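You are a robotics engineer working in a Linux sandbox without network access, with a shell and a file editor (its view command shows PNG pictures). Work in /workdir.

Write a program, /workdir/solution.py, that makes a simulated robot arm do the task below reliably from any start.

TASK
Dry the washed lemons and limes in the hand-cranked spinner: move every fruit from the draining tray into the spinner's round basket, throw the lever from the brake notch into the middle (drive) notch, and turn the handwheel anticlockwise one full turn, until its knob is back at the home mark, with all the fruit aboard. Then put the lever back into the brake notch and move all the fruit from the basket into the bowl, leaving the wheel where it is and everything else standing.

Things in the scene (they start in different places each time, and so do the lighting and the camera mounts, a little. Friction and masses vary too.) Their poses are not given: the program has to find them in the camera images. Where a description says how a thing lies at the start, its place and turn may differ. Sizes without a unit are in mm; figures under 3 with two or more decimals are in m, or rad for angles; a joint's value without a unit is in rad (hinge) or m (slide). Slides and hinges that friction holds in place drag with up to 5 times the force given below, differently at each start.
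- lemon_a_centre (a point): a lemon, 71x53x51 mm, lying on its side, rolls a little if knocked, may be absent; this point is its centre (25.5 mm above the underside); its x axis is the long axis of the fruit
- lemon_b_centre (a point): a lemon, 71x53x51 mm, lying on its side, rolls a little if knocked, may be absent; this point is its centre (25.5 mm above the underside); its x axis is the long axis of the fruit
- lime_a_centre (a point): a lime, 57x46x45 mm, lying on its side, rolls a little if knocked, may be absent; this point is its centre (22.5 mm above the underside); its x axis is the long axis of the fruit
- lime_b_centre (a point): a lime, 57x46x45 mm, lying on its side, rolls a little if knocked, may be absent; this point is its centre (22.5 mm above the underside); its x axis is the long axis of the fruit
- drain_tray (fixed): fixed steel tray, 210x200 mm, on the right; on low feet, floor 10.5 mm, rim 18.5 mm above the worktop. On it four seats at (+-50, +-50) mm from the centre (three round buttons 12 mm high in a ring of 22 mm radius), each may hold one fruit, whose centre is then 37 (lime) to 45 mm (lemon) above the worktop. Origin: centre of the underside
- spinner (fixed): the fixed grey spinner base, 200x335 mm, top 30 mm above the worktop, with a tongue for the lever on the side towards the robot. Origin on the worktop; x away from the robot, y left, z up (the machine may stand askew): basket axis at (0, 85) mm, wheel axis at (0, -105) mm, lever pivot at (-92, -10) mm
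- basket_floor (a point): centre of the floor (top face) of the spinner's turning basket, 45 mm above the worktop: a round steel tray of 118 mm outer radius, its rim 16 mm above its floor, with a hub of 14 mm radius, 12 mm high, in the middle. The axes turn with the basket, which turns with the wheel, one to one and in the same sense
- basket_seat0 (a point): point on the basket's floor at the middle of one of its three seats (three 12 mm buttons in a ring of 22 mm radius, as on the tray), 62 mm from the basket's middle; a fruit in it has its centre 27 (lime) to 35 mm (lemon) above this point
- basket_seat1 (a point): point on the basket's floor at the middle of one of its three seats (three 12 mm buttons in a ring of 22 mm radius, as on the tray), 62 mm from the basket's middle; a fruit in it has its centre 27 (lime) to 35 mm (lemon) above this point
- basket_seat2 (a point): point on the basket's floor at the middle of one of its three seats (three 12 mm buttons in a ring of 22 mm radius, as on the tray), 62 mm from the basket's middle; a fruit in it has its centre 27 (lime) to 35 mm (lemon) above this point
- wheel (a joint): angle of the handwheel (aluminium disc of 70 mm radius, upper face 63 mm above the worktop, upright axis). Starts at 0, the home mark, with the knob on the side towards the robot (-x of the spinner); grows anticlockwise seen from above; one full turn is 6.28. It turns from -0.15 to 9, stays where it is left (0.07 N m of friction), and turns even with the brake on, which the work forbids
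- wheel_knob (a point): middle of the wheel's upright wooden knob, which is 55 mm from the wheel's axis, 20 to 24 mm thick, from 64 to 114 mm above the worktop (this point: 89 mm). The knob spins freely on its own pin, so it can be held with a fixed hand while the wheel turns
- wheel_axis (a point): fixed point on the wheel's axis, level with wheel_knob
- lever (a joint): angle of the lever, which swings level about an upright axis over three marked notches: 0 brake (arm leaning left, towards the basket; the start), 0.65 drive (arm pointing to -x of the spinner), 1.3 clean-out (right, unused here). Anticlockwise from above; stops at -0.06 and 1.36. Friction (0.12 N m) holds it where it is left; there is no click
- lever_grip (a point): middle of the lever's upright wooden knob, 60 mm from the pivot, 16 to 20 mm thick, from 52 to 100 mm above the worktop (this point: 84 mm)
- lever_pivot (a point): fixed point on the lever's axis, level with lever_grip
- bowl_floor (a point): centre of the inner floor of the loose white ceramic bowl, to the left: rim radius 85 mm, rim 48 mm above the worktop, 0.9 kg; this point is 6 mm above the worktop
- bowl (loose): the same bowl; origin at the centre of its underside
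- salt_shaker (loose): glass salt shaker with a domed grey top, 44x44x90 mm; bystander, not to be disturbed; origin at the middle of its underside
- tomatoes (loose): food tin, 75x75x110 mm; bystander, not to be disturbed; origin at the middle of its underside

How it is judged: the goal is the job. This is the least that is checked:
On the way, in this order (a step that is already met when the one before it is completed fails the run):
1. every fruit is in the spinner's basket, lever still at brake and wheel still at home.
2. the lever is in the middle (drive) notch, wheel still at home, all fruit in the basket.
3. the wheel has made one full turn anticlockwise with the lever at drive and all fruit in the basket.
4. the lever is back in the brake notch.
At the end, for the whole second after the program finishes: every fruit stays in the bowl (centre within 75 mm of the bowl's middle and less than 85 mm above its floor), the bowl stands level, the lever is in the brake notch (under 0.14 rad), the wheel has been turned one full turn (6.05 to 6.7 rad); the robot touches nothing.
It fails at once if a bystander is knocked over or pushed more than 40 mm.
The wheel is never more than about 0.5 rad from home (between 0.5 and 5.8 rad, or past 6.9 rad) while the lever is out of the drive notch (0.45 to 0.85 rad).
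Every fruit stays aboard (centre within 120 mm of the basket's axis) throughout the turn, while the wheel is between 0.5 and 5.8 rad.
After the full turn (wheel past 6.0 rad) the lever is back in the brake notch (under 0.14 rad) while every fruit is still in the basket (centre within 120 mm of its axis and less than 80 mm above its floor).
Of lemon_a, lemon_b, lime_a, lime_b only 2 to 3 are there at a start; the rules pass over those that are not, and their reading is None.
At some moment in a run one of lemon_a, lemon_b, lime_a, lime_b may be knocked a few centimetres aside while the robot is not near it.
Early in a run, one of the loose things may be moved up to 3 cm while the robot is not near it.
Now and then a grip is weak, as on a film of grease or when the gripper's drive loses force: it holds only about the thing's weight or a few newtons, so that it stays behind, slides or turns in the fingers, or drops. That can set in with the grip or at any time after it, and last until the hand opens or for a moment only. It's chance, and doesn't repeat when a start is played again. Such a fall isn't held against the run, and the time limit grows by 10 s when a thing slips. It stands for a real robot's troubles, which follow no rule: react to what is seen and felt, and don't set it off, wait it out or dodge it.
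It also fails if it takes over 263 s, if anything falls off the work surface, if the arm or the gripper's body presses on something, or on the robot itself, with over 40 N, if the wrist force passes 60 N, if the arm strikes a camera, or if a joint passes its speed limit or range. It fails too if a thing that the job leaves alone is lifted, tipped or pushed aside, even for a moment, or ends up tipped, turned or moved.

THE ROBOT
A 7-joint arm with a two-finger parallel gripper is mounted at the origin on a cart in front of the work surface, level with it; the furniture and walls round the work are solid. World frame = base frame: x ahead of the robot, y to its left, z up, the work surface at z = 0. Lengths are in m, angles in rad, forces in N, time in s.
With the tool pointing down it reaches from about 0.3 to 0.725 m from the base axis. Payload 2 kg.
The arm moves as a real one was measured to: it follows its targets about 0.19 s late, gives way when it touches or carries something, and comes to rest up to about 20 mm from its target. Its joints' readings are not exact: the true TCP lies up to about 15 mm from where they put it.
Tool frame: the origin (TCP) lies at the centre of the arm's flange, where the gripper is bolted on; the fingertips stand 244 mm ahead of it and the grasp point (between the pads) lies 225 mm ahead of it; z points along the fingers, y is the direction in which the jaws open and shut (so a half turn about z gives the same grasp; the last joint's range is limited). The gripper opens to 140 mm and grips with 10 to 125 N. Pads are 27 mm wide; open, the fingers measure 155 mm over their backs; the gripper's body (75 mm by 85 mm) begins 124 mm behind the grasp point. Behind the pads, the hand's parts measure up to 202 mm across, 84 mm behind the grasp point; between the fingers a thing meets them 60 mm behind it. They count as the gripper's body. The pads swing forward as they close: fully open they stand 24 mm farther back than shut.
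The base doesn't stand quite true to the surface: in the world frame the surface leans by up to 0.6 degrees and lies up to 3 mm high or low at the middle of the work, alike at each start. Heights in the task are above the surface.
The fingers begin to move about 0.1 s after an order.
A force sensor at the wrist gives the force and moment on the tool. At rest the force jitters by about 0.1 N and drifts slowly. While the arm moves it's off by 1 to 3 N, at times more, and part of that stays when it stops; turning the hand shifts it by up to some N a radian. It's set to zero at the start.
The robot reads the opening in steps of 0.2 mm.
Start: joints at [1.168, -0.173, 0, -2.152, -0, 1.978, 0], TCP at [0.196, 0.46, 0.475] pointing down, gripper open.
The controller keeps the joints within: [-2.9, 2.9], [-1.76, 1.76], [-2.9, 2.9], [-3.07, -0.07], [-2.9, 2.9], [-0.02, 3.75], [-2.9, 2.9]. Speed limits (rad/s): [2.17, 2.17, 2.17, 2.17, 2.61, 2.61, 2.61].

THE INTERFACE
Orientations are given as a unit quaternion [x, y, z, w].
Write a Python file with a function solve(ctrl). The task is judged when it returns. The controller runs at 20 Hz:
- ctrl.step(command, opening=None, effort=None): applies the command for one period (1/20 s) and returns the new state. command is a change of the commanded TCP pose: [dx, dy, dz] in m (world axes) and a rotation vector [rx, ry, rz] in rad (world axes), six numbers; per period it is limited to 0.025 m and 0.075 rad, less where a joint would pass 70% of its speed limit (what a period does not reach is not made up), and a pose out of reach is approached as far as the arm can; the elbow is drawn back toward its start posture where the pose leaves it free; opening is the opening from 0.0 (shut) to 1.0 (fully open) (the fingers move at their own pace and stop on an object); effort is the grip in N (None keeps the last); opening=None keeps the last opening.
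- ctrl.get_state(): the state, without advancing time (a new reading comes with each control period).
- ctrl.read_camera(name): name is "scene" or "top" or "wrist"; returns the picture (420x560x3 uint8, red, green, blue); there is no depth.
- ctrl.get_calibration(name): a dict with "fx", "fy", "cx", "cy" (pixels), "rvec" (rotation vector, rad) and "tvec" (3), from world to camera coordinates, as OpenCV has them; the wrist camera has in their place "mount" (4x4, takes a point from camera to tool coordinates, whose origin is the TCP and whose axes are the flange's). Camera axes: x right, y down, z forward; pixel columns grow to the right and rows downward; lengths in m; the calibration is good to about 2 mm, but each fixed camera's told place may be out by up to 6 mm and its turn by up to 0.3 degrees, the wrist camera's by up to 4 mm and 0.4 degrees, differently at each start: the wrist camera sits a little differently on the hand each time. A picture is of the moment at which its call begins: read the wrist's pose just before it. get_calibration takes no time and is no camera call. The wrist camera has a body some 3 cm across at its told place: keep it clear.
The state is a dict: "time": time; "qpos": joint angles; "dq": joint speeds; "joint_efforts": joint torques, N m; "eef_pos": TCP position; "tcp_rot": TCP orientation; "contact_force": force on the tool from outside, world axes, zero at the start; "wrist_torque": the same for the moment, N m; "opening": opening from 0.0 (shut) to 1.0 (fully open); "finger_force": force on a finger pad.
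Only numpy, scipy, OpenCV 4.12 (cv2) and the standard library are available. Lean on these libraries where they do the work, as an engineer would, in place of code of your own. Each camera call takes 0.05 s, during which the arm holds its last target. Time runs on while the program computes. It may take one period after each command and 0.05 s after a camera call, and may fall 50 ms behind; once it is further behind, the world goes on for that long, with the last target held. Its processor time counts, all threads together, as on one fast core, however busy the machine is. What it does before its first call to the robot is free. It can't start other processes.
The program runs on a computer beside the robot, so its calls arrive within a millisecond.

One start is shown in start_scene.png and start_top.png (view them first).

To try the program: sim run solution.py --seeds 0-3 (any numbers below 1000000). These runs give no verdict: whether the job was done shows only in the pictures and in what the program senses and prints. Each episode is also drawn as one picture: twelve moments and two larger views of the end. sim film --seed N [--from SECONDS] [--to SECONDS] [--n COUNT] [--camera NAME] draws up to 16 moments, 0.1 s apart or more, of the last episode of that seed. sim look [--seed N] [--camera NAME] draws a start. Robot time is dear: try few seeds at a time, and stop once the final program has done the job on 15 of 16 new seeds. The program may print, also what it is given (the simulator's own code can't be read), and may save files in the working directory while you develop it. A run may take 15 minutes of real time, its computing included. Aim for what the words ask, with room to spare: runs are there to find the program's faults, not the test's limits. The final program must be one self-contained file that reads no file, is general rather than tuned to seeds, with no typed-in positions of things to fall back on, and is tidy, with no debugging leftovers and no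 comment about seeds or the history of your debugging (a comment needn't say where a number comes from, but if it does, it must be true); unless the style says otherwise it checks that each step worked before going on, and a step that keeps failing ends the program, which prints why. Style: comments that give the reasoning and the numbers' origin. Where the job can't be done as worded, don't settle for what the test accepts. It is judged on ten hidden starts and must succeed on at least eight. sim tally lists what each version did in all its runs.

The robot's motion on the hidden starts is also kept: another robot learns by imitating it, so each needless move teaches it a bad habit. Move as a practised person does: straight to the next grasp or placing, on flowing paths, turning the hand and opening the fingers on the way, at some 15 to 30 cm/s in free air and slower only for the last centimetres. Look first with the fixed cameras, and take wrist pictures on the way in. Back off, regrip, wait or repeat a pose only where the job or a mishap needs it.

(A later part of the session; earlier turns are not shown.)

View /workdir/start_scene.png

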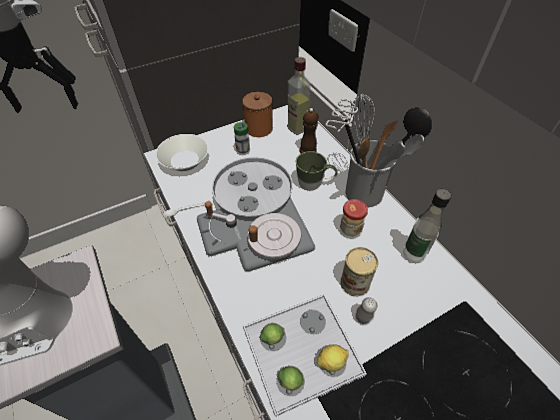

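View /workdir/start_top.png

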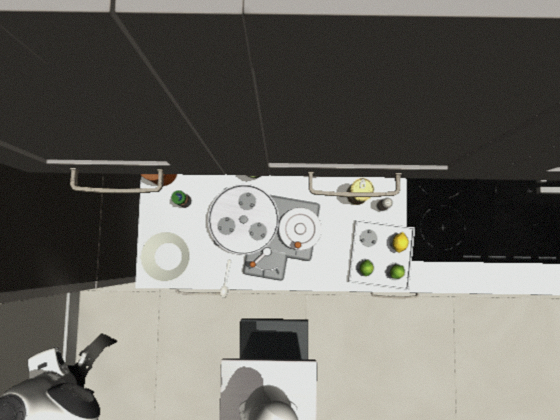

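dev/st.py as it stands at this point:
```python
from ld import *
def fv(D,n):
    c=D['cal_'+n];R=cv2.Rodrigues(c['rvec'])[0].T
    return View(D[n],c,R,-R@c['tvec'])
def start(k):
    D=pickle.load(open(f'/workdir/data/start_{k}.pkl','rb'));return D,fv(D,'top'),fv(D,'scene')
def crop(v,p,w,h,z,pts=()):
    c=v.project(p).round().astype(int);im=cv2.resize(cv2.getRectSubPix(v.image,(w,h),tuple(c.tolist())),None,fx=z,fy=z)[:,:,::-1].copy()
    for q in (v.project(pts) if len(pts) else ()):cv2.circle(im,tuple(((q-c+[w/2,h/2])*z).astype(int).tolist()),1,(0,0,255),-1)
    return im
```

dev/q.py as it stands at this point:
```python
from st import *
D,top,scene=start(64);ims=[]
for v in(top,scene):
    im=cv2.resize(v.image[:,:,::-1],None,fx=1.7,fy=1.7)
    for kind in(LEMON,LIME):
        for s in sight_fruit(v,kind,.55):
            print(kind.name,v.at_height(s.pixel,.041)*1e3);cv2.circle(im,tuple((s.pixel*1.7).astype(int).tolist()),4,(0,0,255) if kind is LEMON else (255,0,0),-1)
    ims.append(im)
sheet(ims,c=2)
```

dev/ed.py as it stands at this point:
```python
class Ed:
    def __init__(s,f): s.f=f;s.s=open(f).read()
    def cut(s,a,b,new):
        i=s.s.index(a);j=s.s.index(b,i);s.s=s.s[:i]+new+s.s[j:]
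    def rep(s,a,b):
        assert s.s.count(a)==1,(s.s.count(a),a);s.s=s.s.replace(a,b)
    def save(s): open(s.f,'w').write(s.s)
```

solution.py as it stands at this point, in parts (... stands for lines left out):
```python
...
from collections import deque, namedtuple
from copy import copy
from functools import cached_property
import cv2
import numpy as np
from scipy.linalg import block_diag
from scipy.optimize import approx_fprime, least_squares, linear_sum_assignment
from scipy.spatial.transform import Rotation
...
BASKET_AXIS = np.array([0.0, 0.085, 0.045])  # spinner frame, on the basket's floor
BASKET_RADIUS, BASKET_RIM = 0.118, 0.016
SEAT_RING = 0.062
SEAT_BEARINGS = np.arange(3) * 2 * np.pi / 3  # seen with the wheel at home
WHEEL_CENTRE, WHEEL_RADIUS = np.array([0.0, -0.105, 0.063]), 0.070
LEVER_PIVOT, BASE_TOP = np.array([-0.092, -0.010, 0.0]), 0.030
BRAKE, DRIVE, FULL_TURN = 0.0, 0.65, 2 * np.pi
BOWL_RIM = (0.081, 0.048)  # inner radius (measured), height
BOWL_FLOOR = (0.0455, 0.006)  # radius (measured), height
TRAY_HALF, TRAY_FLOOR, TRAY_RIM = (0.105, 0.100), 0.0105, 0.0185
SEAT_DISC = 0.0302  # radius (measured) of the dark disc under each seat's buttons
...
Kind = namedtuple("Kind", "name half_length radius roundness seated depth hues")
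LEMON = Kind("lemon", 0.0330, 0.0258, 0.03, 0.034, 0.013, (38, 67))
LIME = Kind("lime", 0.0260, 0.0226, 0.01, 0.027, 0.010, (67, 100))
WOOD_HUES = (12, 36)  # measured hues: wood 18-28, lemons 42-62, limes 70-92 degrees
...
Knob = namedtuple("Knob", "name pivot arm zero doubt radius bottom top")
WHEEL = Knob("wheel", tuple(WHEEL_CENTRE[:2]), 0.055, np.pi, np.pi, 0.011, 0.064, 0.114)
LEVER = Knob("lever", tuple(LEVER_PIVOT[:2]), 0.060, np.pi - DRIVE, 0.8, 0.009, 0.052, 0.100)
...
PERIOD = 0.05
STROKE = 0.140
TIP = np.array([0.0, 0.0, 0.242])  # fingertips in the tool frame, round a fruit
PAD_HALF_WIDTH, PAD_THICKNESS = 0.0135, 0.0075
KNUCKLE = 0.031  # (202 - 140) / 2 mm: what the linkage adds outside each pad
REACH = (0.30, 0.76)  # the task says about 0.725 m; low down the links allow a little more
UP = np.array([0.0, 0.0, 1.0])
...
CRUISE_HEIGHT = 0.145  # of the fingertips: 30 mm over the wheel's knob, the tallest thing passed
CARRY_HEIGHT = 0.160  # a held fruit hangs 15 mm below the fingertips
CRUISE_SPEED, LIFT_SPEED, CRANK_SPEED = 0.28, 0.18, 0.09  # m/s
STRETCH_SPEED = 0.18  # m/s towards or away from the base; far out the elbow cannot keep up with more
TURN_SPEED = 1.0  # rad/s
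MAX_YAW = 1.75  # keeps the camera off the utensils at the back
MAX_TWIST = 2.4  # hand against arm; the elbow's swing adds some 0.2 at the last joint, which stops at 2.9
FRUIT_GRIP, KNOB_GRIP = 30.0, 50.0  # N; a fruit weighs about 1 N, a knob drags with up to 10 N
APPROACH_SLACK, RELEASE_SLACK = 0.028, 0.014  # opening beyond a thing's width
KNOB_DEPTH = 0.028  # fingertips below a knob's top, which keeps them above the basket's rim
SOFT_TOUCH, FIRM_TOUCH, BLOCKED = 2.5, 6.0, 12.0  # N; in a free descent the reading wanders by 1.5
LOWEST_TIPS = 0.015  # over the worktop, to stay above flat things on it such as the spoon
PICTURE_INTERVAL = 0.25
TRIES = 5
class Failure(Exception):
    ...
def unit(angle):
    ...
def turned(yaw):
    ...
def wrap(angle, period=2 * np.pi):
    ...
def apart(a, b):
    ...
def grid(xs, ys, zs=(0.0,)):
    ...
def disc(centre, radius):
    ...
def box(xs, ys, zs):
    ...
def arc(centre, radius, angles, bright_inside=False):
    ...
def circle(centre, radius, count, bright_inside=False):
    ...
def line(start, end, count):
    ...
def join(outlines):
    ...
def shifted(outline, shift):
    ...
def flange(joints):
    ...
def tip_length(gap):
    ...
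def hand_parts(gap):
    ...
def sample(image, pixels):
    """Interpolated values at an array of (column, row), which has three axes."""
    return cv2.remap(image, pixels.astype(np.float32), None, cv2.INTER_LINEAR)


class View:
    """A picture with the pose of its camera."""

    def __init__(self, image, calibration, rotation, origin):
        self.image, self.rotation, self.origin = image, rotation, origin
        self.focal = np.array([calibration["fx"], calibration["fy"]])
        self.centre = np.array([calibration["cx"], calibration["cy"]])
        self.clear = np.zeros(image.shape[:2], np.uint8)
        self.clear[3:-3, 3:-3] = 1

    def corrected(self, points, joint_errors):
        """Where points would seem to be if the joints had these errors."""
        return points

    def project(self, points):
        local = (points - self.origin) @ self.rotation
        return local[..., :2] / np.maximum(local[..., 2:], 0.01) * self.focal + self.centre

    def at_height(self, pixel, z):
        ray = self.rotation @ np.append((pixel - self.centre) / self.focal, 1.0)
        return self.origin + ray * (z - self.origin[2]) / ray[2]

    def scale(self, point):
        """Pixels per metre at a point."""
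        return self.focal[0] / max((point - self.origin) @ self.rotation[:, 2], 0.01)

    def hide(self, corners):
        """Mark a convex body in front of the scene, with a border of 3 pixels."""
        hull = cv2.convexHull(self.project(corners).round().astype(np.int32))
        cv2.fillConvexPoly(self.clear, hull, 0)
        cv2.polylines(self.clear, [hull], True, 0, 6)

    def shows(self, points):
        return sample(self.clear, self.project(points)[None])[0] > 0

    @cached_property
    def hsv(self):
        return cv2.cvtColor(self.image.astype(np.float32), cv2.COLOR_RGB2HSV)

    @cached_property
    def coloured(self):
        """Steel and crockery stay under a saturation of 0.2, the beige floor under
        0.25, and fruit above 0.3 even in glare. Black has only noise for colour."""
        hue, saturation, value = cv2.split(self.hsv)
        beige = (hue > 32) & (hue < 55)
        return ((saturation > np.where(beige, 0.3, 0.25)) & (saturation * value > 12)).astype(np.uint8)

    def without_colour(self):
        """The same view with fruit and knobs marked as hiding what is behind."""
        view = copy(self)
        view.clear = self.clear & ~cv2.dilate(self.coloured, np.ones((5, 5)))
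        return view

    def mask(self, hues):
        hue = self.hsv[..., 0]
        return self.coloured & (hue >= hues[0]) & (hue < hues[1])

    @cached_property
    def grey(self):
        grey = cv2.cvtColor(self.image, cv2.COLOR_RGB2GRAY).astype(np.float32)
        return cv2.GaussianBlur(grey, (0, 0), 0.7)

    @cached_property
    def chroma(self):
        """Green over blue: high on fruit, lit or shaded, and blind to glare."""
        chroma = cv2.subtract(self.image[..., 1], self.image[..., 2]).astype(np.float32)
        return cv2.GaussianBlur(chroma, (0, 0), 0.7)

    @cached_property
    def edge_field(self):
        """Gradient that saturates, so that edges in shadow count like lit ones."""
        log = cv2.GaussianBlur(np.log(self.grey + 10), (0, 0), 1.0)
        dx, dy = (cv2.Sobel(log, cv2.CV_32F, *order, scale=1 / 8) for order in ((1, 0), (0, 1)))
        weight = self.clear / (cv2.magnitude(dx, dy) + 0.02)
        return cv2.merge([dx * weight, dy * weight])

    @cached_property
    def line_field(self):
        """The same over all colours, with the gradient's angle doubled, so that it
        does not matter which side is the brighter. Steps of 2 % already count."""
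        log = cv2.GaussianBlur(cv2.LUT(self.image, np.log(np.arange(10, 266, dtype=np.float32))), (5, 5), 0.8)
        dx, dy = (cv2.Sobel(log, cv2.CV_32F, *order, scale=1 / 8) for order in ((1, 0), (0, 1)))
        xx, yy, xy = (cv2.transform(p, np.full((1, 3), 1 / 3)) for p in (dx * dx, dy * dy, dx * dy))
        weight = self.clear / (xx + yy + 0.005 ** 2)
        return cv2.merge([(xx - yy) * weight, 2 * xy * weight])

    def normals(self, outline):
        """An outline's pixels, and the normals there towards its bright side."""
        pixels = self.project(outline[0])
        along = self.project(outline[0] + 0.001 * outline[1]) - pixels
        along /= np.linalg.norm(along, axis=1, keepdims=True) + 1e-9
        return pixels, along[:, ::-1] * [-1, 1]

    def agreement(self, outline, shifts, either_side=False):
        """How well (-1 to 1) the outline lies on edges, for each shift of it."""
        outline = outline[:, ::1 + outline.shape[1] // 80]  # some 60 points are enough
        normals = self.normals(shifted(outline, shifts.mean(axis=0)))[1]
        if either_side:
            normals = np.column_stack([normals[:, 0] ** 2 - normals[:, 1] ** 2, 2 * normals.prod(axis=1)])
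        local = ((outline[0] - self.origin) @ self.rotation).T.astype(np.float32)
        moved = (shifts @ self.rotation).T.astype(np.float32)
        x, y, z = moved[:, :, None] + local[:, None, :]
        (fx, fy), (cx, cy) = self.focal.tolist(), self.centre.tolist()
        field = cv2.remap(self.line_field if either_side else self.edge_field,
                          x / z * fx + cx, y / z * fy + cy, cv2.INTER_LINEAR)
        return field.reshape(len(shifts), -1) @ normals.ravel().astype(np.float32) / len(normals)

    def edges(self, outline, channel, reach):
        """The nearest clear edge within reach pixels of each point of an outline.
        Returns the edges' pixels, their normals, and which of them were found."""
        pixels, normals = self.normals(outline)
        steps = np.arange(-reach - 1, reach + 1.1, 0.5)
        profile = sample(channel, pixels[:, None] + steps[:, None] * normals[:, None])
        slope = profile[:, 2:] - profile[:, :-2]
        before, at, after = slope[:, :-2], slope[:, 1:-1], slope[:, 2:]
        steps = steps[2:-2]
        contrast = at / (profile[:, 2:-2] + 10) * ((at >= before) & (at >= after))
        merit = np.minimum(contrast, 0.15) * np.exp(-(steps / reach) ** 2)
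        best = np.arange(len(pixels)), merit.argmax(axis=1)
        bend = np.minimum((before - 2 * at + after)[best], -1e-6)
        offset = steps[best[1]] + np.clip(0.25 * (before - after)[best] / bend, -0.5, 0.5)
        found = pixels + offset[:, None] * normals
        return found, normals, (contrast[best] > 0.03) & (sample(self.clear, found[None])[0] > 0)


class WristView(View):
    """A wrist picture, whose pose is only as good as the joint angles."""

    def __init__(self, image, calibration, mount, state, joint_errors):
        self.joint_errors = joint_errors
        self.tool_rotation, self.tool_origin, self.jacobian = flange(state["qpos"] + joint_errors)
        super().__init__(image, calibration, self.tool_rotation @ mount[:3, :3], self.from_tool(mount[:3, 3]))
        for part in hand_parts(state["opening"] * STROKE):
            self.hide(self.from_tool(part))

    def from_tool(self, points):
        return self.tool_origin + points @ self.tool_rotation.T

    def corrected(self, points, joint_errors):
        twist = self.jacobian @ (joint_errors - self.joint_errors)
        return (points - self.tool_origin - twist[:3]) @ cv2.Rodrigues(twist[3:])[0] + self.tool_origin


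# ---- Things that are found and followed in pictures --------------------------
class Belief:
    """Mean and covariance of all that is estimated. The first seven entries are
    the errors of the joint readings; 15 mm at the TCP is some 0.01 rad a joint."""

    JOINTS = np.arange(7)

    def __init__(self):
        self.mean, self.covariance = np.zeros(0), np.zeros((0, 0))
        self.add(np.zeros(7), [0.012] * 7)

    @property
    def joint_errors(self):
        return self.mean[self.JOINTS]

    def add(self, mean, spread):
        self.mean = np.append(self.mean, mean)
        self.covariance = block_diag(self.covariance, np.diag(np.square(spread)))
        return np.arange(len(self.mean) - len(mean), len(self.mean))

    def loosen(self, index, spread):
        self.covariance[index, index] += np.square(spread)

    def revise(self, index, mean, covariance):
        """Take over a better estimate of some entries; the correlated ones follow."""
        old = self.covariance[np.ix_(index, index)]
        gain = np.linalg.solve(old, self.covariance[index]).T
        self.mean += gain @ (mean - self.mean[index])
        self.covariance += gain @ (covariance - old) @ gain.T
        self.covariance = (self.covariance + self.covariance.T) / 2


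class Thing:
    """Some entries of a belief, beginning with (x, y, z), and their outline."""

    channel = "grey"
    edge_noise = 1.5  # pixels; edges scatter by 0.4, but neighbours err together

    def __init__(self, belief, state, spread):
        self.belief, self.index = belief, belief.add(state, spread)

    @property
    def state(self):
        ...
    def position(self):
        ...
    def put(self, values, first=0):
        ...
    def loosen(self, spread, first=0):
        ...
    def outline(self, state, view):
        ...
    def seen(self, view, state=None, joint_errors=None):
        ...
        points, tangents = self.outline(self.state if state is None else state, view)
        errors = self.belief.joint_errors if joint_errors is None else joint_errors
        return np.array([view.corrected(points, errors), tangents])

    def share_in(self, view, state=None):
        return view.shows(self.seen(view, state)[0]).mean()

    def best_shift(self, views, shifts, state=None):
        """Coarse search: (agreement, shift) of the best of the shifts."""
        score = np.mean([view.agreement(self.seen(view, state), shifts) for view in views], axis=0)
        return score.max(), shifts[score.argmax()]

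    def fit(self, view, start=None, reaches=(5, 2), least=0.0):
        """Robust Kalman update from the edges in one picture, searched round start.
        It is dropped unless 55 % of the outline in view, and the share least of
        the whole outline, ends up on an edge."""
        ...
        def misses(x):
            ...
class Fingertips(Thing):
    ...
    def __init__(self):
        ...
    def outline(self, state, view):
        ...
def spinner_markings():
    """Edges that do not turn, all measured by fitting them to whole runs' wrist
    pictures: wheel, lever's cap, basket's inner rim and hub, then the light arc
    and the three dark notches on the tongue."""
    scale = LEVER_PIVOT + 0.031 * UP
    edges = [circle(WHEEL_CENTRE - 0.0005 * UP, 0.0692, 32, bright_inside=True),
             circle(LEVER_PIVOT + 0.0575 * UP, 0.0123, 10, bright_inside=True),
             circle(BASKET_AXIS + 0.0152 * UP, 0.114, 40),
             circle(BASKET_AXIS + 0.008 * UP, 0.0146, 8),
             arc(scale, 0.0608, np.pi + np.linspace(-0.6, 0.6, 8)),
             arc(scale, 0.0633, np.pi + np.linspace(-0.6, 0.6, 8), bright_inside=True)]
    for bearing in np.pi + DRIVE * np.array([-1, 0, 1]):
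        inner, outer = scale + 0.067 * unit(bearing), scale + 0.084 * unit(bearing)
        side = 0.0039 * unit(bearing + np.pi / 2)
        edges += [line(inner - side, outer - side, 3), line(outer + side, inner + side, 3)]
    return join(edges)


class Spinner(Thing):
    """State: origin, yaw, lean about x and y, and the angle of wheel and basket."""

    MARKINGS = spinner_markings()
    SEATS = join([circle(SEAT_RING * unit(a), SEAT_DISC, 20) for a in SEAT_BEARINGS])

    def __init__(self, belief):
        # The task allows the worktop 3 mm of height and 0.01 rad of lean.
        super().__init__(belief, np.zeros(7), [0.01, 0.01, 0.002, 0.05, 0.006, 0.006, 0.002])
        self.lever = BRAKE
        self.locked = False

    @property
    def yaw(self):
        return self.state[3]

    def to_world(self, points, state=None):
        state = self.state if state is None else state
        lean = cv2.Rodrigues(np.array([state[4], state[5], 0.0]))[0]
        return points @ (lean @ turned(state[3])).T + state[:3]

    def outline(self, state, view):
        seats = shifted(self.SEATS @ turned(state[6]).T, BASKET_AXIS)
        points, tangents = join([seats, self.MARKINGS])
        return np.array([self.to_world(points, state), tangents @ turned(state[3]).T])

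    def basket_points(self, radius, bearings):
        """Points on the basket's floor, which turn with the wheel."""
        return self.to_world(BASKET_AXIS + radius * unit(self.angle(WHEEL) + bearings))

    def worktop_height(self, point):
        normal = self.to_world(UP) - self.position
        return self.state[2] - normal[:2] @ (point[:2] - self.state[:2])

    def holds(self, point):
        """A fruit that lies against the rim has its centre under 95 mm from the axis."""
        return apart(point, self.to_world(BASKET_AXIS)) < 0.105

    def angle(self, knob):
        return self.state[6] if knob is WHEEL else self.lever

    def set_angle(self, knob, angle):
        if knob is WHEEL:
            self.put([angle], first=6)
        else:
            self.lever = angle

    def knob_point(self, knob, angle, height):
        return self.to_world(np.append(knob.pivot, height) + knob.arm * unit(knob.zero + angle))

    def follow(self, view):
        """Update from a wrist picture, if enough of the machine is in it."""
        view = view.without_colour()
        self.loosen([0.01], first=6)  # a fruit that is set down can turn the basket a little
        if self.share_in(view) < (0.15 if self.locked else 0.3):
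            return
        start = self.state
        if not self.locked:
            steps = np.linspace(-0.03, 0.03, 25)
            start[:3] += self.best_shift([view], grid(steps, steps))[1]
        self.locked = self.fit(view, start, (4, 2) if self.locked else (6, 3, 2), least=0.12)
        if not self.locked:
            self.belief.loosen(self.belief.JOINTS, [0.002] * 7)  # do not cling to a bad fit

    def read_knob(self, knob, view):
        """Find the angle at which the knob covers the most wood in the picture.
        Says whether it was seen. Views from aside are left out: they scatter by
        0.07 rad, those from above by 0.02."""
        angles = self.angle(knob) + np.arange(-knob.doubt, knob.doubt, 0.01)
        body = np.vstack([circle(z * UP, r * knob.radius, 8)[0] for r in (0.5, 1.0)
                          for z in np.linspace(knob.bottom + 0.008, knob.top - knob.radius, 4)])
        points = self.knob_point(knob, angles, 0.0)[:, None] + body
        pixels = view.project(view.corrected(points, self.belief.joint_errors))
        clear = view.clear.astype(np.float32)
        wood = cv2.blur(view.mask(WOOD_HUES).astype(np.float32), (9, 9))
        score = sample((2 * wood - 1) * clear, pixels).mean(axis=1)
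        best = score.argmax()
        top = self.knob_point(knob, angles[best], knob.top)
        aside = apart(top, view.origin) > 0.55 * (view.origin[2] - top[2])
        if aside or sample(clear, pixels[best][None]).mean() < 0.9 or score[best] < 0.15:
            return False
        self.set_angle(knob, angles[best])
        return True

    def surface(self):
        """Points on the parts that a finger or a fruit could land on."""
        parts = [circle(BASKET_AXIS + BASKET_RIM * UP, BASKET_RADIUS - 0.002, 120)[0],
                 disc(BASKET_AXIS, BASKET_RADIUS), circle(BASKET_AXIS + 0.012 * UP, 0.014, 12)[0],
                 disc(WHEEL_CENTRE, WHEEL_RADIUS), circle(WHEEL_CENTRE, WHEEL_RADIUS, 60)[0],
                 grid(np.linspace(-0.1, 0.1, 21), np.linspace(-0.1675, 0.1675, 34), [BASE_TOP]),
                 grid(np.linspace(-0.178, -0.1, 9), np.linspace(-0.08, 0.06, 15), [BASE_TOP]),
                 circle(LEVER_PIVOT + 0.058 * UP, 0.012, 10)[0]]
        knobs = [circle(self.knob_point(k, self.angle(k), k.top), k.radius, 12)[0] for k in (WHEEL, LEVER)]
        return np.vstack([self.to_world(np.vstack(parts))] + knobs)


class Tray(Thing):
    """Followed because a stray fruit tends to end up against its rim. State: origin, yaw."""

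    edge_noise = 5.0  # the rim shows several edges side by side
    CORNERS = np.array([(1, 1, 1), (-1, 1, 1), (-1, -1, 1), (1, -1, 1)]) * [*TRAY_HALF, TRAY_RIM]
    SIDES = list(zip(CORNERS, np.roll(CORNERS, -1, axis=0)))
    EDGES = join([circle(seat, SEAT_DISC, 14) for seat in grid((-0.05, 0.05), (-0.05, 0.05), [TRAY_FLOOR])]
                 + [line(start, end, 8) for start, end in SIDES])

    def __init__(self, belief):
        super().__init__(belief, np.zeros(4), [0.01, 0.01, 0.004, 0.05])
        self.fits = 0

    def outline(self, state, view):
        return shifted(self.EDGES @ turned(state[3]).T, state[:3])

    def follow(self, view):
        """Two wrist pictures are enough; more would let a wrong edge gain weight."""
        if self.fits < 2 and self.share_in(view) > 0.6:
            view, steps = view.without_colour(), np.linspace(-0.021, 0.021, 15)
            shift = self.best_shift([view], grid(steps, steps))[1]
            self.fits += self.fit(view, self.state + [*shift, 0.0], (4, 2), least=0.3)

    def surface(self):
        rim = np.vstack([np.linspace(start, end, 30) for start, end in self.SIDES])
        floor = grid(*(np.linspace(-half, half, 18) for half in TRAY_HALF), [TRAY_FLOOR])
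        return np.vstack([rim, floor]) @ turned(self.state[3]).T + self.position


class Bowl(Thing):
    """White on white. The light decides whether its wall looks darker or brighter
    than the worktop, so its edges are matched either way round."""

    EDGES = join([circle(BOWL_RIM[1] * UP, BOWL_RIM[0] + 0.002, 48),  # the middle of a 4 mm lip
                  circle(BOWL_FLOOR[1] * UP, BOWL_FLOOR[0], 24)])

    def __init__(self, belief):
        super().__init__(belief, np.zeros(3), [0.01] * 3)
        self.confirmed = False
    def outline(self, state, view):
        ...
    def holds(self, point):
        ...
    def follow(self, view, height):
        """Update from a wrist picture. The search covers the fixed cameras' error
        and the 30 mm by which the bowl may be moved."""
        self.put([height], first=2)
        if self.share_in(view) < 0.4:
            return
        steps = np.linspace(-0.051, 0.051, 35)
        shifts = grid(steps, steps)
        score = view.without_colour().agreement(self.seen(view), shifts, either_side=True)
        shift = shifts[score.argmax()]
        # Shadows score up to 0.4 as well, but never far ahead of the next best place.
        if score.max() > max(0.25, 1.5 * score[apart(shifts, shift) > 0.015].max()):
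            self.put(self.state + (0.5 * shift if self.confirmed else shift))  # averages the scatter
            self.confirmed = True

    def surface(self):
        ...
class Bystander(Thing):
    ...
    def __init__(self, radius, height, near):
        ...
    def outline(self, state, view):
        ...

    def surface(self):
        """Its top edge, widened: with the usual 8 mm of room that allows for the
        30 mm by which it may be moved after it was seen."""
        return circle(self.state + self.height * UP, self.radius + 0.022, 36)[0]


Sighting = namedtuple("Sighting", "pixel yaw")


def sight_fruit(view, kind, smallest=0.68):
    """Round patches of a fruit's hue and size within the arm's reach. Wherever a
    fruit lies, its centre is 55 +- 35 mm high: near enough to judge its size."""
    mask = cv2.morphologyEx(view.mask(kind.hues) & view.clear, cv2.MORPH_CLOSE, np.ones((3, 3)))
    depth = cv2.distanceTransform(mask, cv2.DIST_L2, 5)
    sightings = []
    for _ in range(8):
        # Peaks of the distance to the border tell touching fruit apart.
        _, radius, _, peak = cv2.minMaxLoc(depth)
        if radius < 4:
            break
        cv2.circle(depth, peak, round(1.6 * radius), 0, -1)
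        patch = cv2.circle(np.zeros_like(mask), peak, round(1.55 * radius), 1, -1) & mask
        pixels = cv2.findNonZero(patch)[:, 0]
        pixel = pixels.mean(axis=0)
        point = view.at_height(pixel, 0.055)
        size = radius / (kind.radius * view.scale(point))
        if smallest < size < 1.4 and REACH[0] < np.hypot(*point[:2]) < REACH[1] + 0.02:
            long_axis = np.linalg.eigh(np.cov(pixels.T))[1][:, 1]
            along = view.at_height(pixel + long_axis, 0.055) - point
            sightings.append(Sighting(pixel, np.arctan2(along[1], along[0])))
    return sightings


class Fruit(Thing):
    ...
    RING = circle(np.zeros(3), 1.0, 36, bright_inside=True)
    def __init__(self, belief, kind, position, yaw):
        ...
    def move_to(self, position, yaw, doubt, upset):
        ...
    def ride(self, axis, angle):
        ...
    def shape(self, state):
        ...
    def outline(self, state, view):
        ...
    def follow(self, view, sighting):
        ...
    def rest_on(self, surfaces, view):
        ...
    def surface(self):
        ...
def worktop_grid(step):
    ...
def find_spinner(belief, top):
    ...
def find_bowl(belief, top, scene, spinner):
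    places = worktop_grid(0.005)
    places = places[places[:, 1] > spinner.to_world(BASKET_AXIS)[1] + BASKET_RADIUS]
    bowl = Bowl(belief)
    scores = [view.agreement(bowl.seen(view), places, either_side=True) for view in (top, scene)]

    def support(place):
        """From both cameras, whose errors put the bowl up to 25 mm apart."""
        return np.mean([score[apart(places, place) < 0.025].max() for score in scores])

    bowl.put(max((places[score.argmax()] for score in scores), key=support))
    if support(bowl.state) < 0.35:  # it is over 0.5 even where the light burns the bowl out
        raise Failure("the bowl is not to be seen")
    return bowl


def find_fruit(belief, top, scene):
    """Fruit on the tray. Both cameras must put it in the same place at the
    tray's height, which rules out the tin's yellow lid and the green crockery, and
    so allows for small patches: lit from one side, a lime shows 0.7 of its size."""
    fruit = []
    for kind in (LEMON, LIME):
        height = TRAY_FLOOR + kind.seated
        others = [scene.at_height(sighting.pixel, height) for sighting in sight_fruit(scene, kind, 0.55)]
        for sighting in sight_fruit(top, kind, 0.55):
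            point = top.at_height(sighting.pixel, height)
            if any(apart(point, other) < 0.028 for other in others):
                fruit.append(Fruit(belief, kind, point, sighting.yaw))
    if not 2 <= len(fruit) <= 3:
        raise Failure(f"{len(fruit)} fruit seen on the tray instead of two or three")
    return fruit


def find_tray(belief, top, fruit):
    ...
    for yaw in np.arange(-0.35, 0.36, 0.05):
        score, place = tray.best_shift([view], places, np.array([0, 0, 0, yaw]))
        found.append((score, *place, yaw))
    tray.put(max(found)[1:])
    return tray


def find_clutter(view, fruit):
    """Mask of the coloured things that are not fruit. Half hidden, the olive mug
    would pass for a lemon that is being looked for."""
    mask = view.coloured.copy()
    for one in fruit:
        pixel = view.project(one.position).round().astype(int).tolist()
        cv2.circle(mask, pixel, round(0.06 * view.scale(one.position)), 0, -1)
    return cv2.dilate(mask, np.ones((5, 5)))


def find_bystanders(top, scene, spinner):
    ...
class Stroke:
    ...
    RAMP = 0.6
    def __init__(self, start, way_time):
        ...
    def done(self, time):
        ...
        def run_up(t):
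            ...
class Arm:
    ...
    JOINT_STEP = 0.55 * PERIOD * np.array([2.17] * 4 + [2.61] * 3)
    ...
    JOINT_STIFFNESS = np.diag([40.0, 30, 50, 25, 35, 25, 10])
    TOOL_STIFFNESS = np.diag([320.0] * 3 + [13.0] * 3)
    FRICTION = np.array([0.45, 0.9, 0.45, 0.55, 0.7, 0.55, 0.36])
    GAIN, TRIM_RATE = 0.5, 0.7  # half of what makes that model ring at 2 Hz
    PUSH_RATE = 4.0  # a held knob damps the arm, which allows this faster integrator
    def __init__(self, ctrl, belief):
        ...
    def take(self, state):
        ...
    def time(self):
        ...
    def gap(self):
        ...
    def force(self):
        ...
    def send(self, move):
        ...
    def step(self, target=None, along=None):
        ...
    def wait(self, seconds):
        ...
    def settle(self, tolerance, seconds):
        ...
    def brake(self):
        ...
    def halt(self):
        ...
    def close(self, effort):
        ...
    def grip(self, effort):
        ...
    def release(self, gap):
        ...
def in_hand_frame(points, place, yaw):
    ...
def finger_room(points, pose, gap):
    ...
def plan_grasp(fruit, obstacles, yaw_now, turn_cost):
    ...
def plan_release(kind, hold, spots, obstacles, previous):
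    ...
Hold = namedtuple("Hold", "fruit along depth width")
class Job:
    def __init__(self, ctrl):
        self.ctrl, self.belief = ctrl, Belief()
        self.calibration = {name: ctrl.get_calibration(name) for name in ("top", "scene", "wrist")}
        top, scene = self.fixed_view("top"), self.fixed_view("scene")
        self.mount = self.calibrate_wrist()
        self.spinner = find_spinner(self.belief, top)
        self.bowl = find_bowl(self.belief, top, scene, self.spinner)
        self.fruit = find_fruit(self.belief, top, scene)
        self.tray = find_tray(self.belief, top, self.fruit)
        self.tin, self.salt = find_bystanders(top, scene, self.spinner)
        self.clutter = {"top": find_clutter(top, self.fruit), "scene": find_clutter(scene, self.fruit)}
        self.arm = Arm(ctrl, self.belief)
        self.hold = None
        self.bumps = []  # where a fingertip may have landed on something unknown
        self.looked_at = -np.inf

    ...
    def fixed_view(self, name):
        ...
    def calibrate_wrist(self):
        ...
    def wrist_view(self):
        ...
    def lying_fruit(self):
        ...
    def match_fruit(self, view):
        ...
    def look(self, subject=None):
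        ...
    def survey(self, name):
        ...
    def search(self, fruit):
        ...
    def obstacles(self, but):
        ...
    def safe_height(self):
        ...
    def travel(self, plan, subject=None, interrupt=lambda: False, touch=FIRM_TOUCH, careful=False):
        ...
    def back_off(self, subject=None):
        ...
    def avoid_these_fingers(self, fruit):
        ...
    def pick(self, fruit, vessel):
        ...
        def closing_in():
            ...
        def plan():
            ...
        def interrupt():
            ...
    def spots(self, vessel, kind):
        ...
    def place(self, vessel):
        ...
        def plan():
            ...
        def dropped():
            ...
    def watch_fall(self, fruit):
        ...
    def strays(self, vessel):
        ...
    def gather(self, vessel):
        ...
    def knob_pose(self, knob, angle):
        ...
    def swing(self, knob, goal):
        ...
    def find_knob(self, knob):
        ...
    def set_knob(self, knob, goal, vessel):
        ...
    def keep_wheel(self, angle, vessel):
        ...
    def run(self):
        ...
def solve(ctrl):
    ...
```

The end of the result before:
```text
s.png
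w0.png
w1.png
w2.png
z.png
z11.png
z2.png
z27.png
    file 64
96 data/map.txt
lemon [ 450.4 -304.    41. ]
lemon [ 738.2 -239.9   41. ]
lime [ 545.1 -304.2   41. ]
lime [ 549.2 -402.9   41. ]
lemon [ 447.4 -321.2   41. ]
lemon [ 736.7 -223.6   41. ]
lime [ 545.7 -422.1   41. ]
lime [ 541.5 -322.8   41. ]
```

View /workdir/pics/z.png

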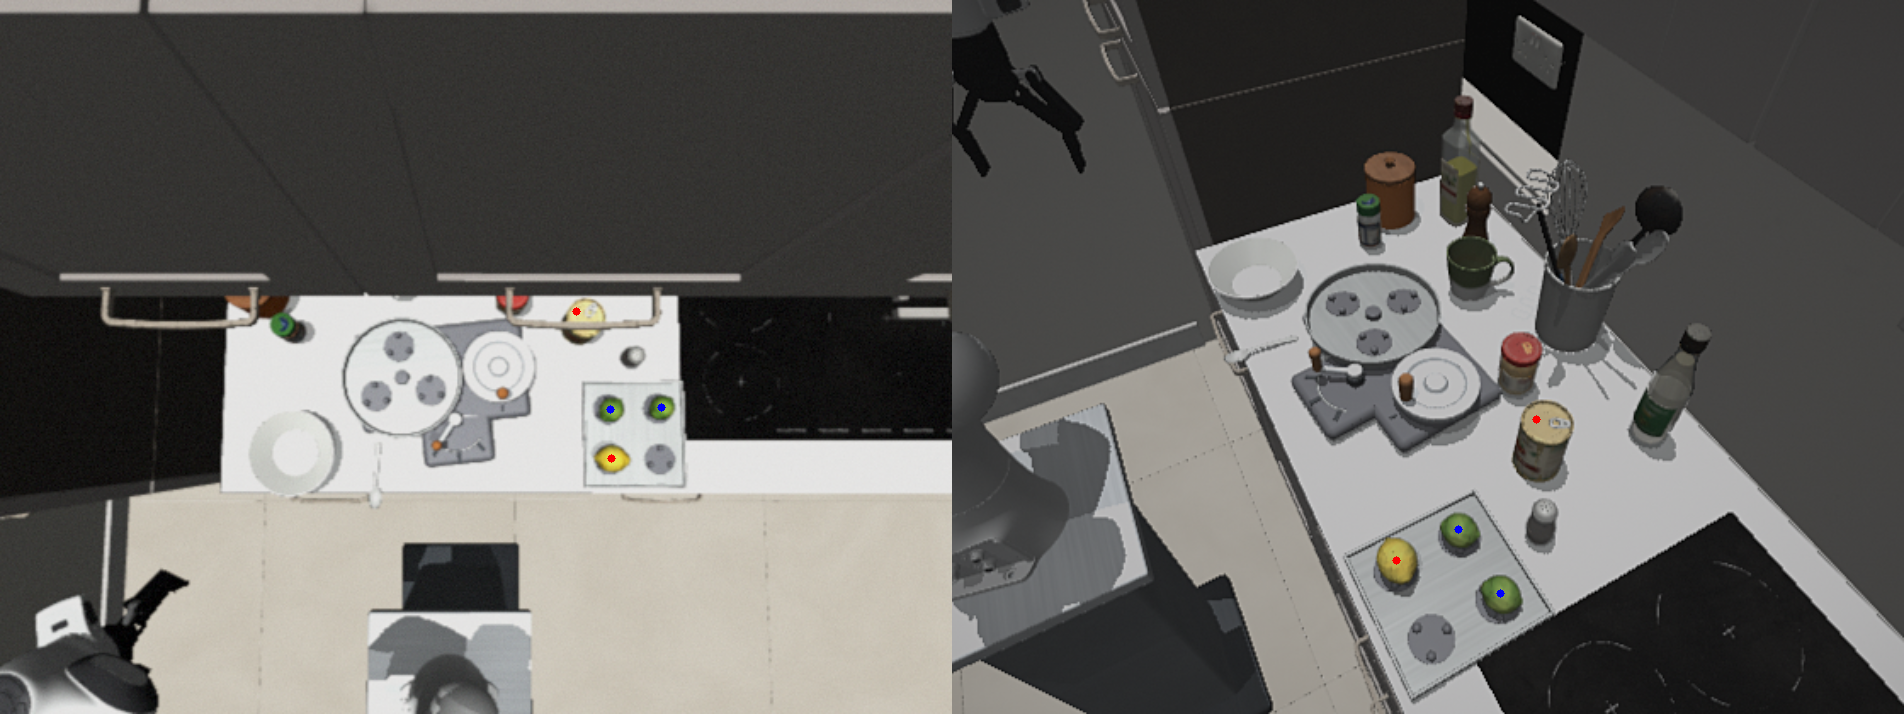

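```bash
cd /workdir && export OMP_NUM_THREADS=1 OPENBLAS_NUM_THREADS=1; cat > dev/q.py <<'E'
from st import *
R=[]
for k in range(161):
    D,top,scene=start(k);B=Belief();sp=find_spinner(B,top);t=Tray(B);v=top.without_colour()
    places=worktop_grid(.005);w=sp.to_world(WHEEL_CENTRE);places=places[(places[:,1]<w[1]-WHEEL_RADIUS-.08)];r=[k]
    for es in(False,True):
        t0=time.process_time();Y=np.arange(-.28,.29,.07);S=np.array([v.agreement(t.seen(v,np.array([0,0,0,y])),places,es) for y in Y]);t0=time.process_time()-t0;M=S.max(0);p=places[M.argmax()]
        r+=[M.max(),M.max()/M[apart(places,p)>.03].max(),*p[:2],Y[S[:,M.argmax()].argmax()]]
    R.append(r+[t0])
R=np.array(R);np.set_printoptions(precision=3);print(R.min(0),R.max(0),sep='\n');print(R[np.argsort(R[:,2])[:4]]);print(R[np.argsort(R[:,7])[:4]])
E
python3 dev/q.py
```

```text
[ 0.     0.341  1.005  0.465 -0.39  -0.14   0.519  1.177  0.465 -0.39  -0.21   0.041]
[160.      0.706   2.293   0.515  -0.35    0.14    0.767   2.024   0.515  -0.35    0.14    0.106]
[[159.      0.507   1.005   0.485  -0.37    0.      0.608   1.326   0.485  -0.37    0.      0.094]
 [160.      0.518   1.058   0.465  -0.37    0.      0.605   1.214   0.495  -0.37    0.07    0.076]
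 [130.      0.546   1.064   0.5    -0.35    0.      0.565   1.513   0.495  -0.37    0.07    0.058]
 [ 99.      0.341   1.193   0.5    -0.38    0.      0.589   1.578   0.5    -0.38   -0.07    0.08 ]]
[[148.      0.463   1.305   0.49   -0.38    0.      0.519   1.177   0.49   -0.375   0.      0.106]
 [160.      0.518   1.058   0.465  -0.37    0.      0.605   1.214   0.495  -0.37    0.07    0.076]
 [ 36.      0.604   1.604   0.505  -0.37    0.07    0.669   1.275   0.51   -0.37    0.      0.082]
 [ 47.      0.468   1.861   0.47   -0.385  -0.07    0.607   1.3     0.475  -0.385  -0.14    0.075]]
```

```bash
cd /workdir && export OMP_NUM_THREADS=1 OPENBLAS_NUM_THREADS=1; cat > dev/q.py <<'E'
from st import *
R=[];ims=[]
for k in range(161):
    D,top,scene=start(k);B=Belief();sp=find_spinner(B,top);t=Tray(B);v=top.without_colour()
    places=worktop_grid(.005);w=sp.to_world(WHEEL_CENTRE);places=places[(places[:,1]<w[1]-WHEEL_RADIUS-.08)];r=[k]
    Y=np.arange(-.28,.29,.07);S=[np.array([v.agreement(t.seen(v,np.array([0,0,0,y])),places,es) for y in Y]) for es in(False,True)]
    P=[places[s.max(0).argmax()] for s in S];M=(S[0]+S[1]).max(0);p=places[M.argmax()];q=places[apart(places,p)>.03][M[apart(places,p)>.03].argmax()]
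    R.append([k,M.max(),M.max()/M[apart(places,p)>.03].max(),apart(q,p),apart(P[0],p),apart(P[1],p)])
    if k in(159,160,130,99,148,36):
        t.put([*p,Y[(S[0]+S[1])[:,M.argmax()].argmax()]]);ims.append(crop(top,p,121,121,4,t.seen(top)[0]))
R=np.array(R);np.set_printoptions(precision=3);print(R.max(0));print(R[np.argsort(R[:,2])[:6]]);sheet(ims)
E
python3 dev/q.py
```

View /workdir/pics/z.png

```text
[160.      1.473   2.326   0.139   0.03    0.011]
[[160.      1.056   1.039   0.03    0.03    0.   ]
 [159.      1.115   1.203   0.03    0.      0.   ]
 [148.      0.974   1.273   0.03    0.005   0.   ]
 [151.      1.061   1.346   0.03    0.005   0.005]
 [ 62.      1.095   1.422   0.117   0.005   0.005]
 [ 57.      1.104   1.433   0.03    0.005   0.005]]
```

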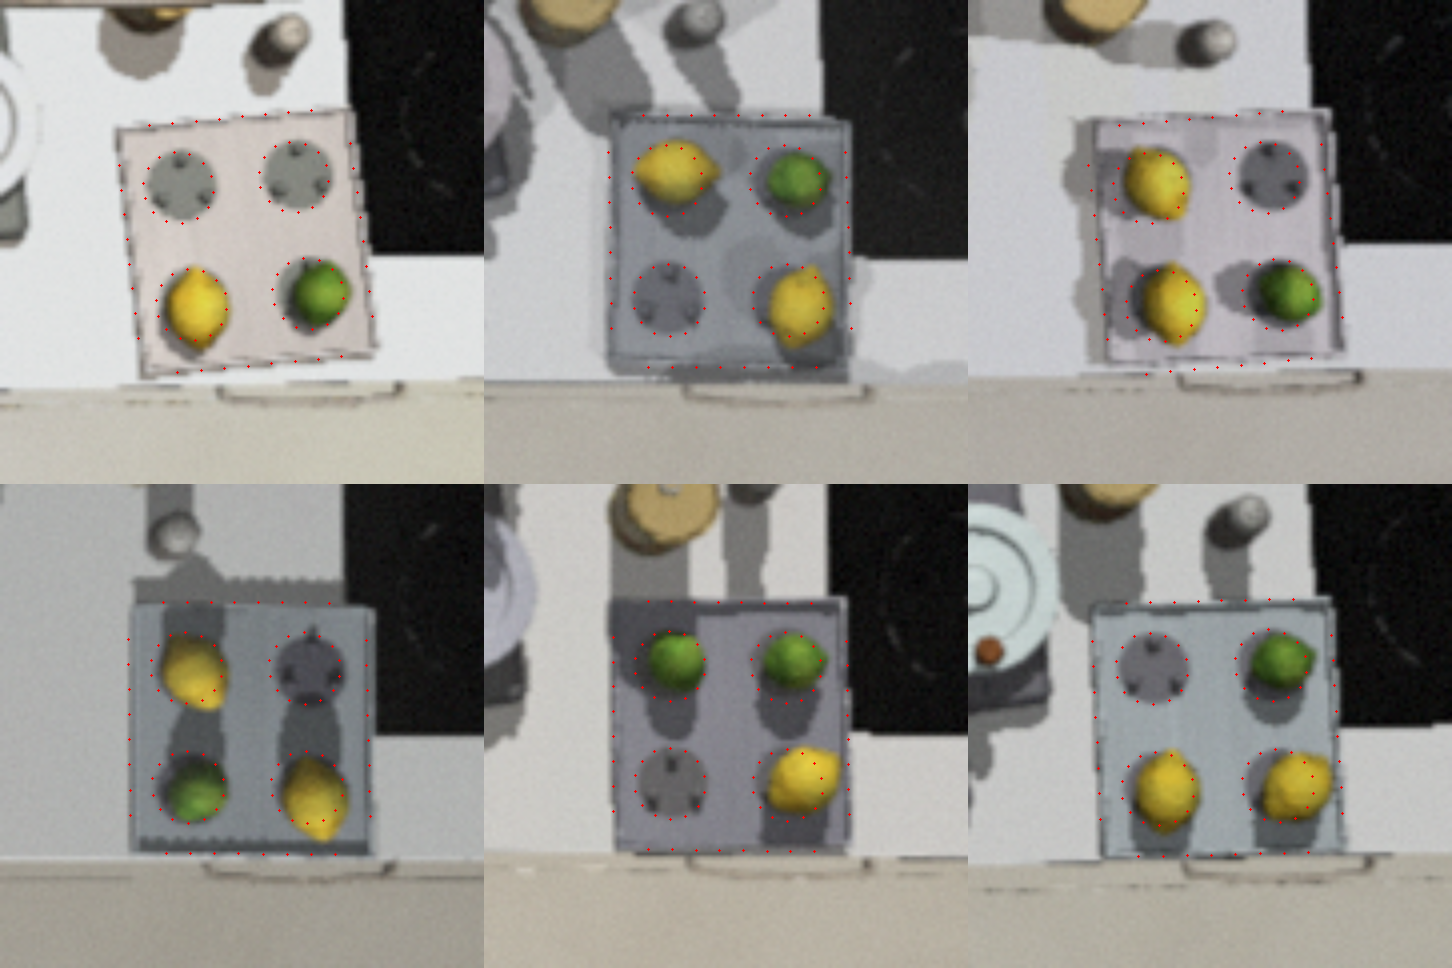

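```bash
cd /workdir && export OMP_NUM_THREADS=1 OPENBLAS_NUM_THREADS=1; cat > dev/p12.py <<'E'
from ed import Ed
e=Ed('/workdir/solution.py')
e.rep('''    channel = "grey"
''','''    channel = "grey"
    either_side = False  # whether the light decides which side of its edges is the brighter
''')
e.rep('''    def best_shift(self, views, shifts, state=None):
        """Coarse search: (agreement, shift) of the best of the shifts."""
        score = np.mean([view.agreement(self.seen(view, state), shifts) for view in views], axis=0)
''','''    def agreement(self, view, shifts, state=None):
        return view.agreement(self.seen(view, state), shifts, self.either_side)

    def best_shift(self, views, shifts, state=None):
        """Coarse search: (agreement, shift) of the best of the shifts."""
        score = np.mean([self.agreement(view, shifts, state) for view in views], axis=0)
''')
e.rep("def agreement(self, outline, shifts, either_side=False):","def agreement(self, outline, shifts, either_side):")
e.rep('''    edge_noise = 5.0  # the rim''','''    either_side = True
    edge_noise = 5.0  # the rim''')
e.rep('''    """Followed because a stray fruit tends to end up against its rim. State: origin, yaw."""''',
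'''    """It tells the fruit from other yellow and green things, and a stray fruit
    tends to end up against its rim. State: origin, yaw."""''')
e.rep('''    EDGES = join([circle(BOWL_RIM[1] * UP''','''    either_side = True
    EDGES = join([circle(BOWL_RIM[1] * UP''')
e.rep('''    """White on white. The light decides whether its wall looks darker or brighter
    than the worktop, so its edges are matched either way round."""''','''    """White on white: its wall may look darker or brighter than the worktop."""''')
e.rep("view.without_colour().agreement(self.seen(view), shifts, either_side=True)","self.agreement(view.without_colour(), shifts)")
e.rep("[view.agreement(bowl.seen(view), places, either_side=True) for","[bowl.agreement(view, places) for")
e.rep('namedtuple("Sighting", "pixel yaw")','namedtuple("Sighting", "pixel yaw size")')
e.rep("np.arctan2(along[1], along[0])))","np.arctan2(along[1], along[0]), size))")
e.cut("def find_fruit(","def find_clutter(",'''def find_tray(belief, top, spinner):
    places = worktop_grid(0.005)
    places = places[places[:, 1] < spinner.to_world(WHEEL_CENTRE)[1] - 2 * WHEEL_RADIUS]
    tray, view, found = Tray(belief), top.without_colour(), []
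    for yaw in np.arange(-0.28, 0.3, 0.07):
        score, place = tray.best_shift([view], places, np.array([0, 0, 0, yaw]))
        found.append((score, *place, yaw))
    if max(found)[0] < 0.35:  # it is over 0.5 even among long shadows
        raise Failure("the tray is not to be seen")
    tray.put(max(found)[1:])
    return tray


def find_fruit(belief, top, scene, tray):
    """Patches of a fruit's colour on the tray, the fullest first; the scene camera
    adds any that the top one misses. Lit from one side, a lime shows only 0.7 of
    its size. A seat is 71 mm from the middle, and a fruit may be 30 mm off it."""
    fruit = []
    for view in (top, scene):
        patches = [(sighting, kind) for kind in (LEMON, LIME) for sighting in sight_fruit(view, kind, 0.55)]
        for sighting, kind in sorted(patches, key=lambda patch: -patch[0].size):
            point = view.at_height(sighting.pixel, TRAY_FLOOR + kind.seated)
            if apart(point, tray.state) < 0.12 and all(apart(point, one.state) > 0.042 for one in fruit):
                fruit.append(Fruit(belief, kind, point, sighting.yaw))
    if not 2 <= len(fruit) <= 3:
        raise Failure(f"{len(fruit)} fruit seen on the tray instead of two or three")
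    return fruit


''')
e.rep('''        self.fruit = find_fruit(self.belief, top, scene)
        self.tray = find_tray(self.belief, top, self.fruit)
''','''        self.tray = find_tray(self.belief, top, self.spinner)
        self.fruit = find_fruit(self.belief, top, scene, self.tray)
''')
e.save()
E
cd dev && python3 p12.py && cd .. && cat > dev/q.py <<'E'
from st import *
R=[];ims=[]
class C:
    def __init__(s,D):s.D=D
    def get_calibration(s,n):return s.D['cal_'+n]
    def get_state(s):return s.D['state']
    def read_camera(s,n):return s.D[n]
for k in range(161):
    D,top,scene=start(k);t=time.process_time()
    try:j=Job(C(D))
    except Failure as e:print(k,e);continue
    t=time.process_time()-t;on=[];off=[1];sets=[];sz=[];pd=[]
    for v in(top,scene):
        P=[(kind.name,v.at_height(s.pixel,TRAY_FLOOR+kind.seated),s.size) for kind in(LEMON,LIME) for s in sight_fruit(v,kind,.55)]
        d=[apart(p,j.tray.state) for n,p,z in P];on+=[x for x in d if x<.12];off+=[x for x in d if x>=.12];sets.append(sorted(n for (n,p,z),x in zip(P,d) if x<.12));sz+=[z for (n,p,z),x in zip(P,d) if x<.12]
        pd+=[min(apart(p,f.state) for f in j.fruit) for (n,p,z),x in zip(P,d) if x<.12]
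    if not sets[0]==sets[1]==sorted(f.kind.name for f in j.fruit):print(k,sets,len(j.fruit))
    pl=worktop_grid(.006);pl=pl[np.abs(pl[:,1])<.22];tr=Spinner(Belief());M=np.max([tr.agreement(top,pl,np.array([0,0,0,y,0,0,0])) for y in np.arange(-.48,.5,.08)],0)
    pb=worktop_grid(.005);pb=pb[pb[:,1]>j.spinner.to_world(BASKET_AXIS)[1]+BASKET_RADIUS];b0=Bowl(Belief());bb=[pb[b0.agreement(v,pb).argmax()] for v in(top,scene)]
    R.append([max(on),min(off),min(sz),max(pd),M.max()/M[apart(pl,pl[M.argmax()])>.03].max(),apart(*bb),*j.bowl.state[:2],np.linalg.norm(j.mount[:3,3]-np.array(D['cal_wrist']['mount'])[:3,3]),min(apart(j.tin.state,j.spinner.to_world(BASKET_AXIS)),apart(j.salt.state,j.spinner.to_world(BASKET_AXIS))),t])
R=np.array(R);np.set_printoptions(precision=3);print('on off size pair spin bowl2 bx by mount tin-basket t');print(R.min(0),R.max(0),sep='\n');print(R.argmin(0),R.argmax(0))
E
python3 dev/q.py
```

```text
on off size pair spin bowl2 bx by mount tin-basket t
[0.069 0.183 0.616 0.    1.399 0.    0.45  0.23  0.    0.236 0.237]
[0.093 1.    1.01  0.023 2.861 0.027 0.625 0.355 0.006 0.429 0.549]
[139 126  93  14 114   5  14 110  56 153 106] [142   0  32 106 156  28 120  93 135 117   0]
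```

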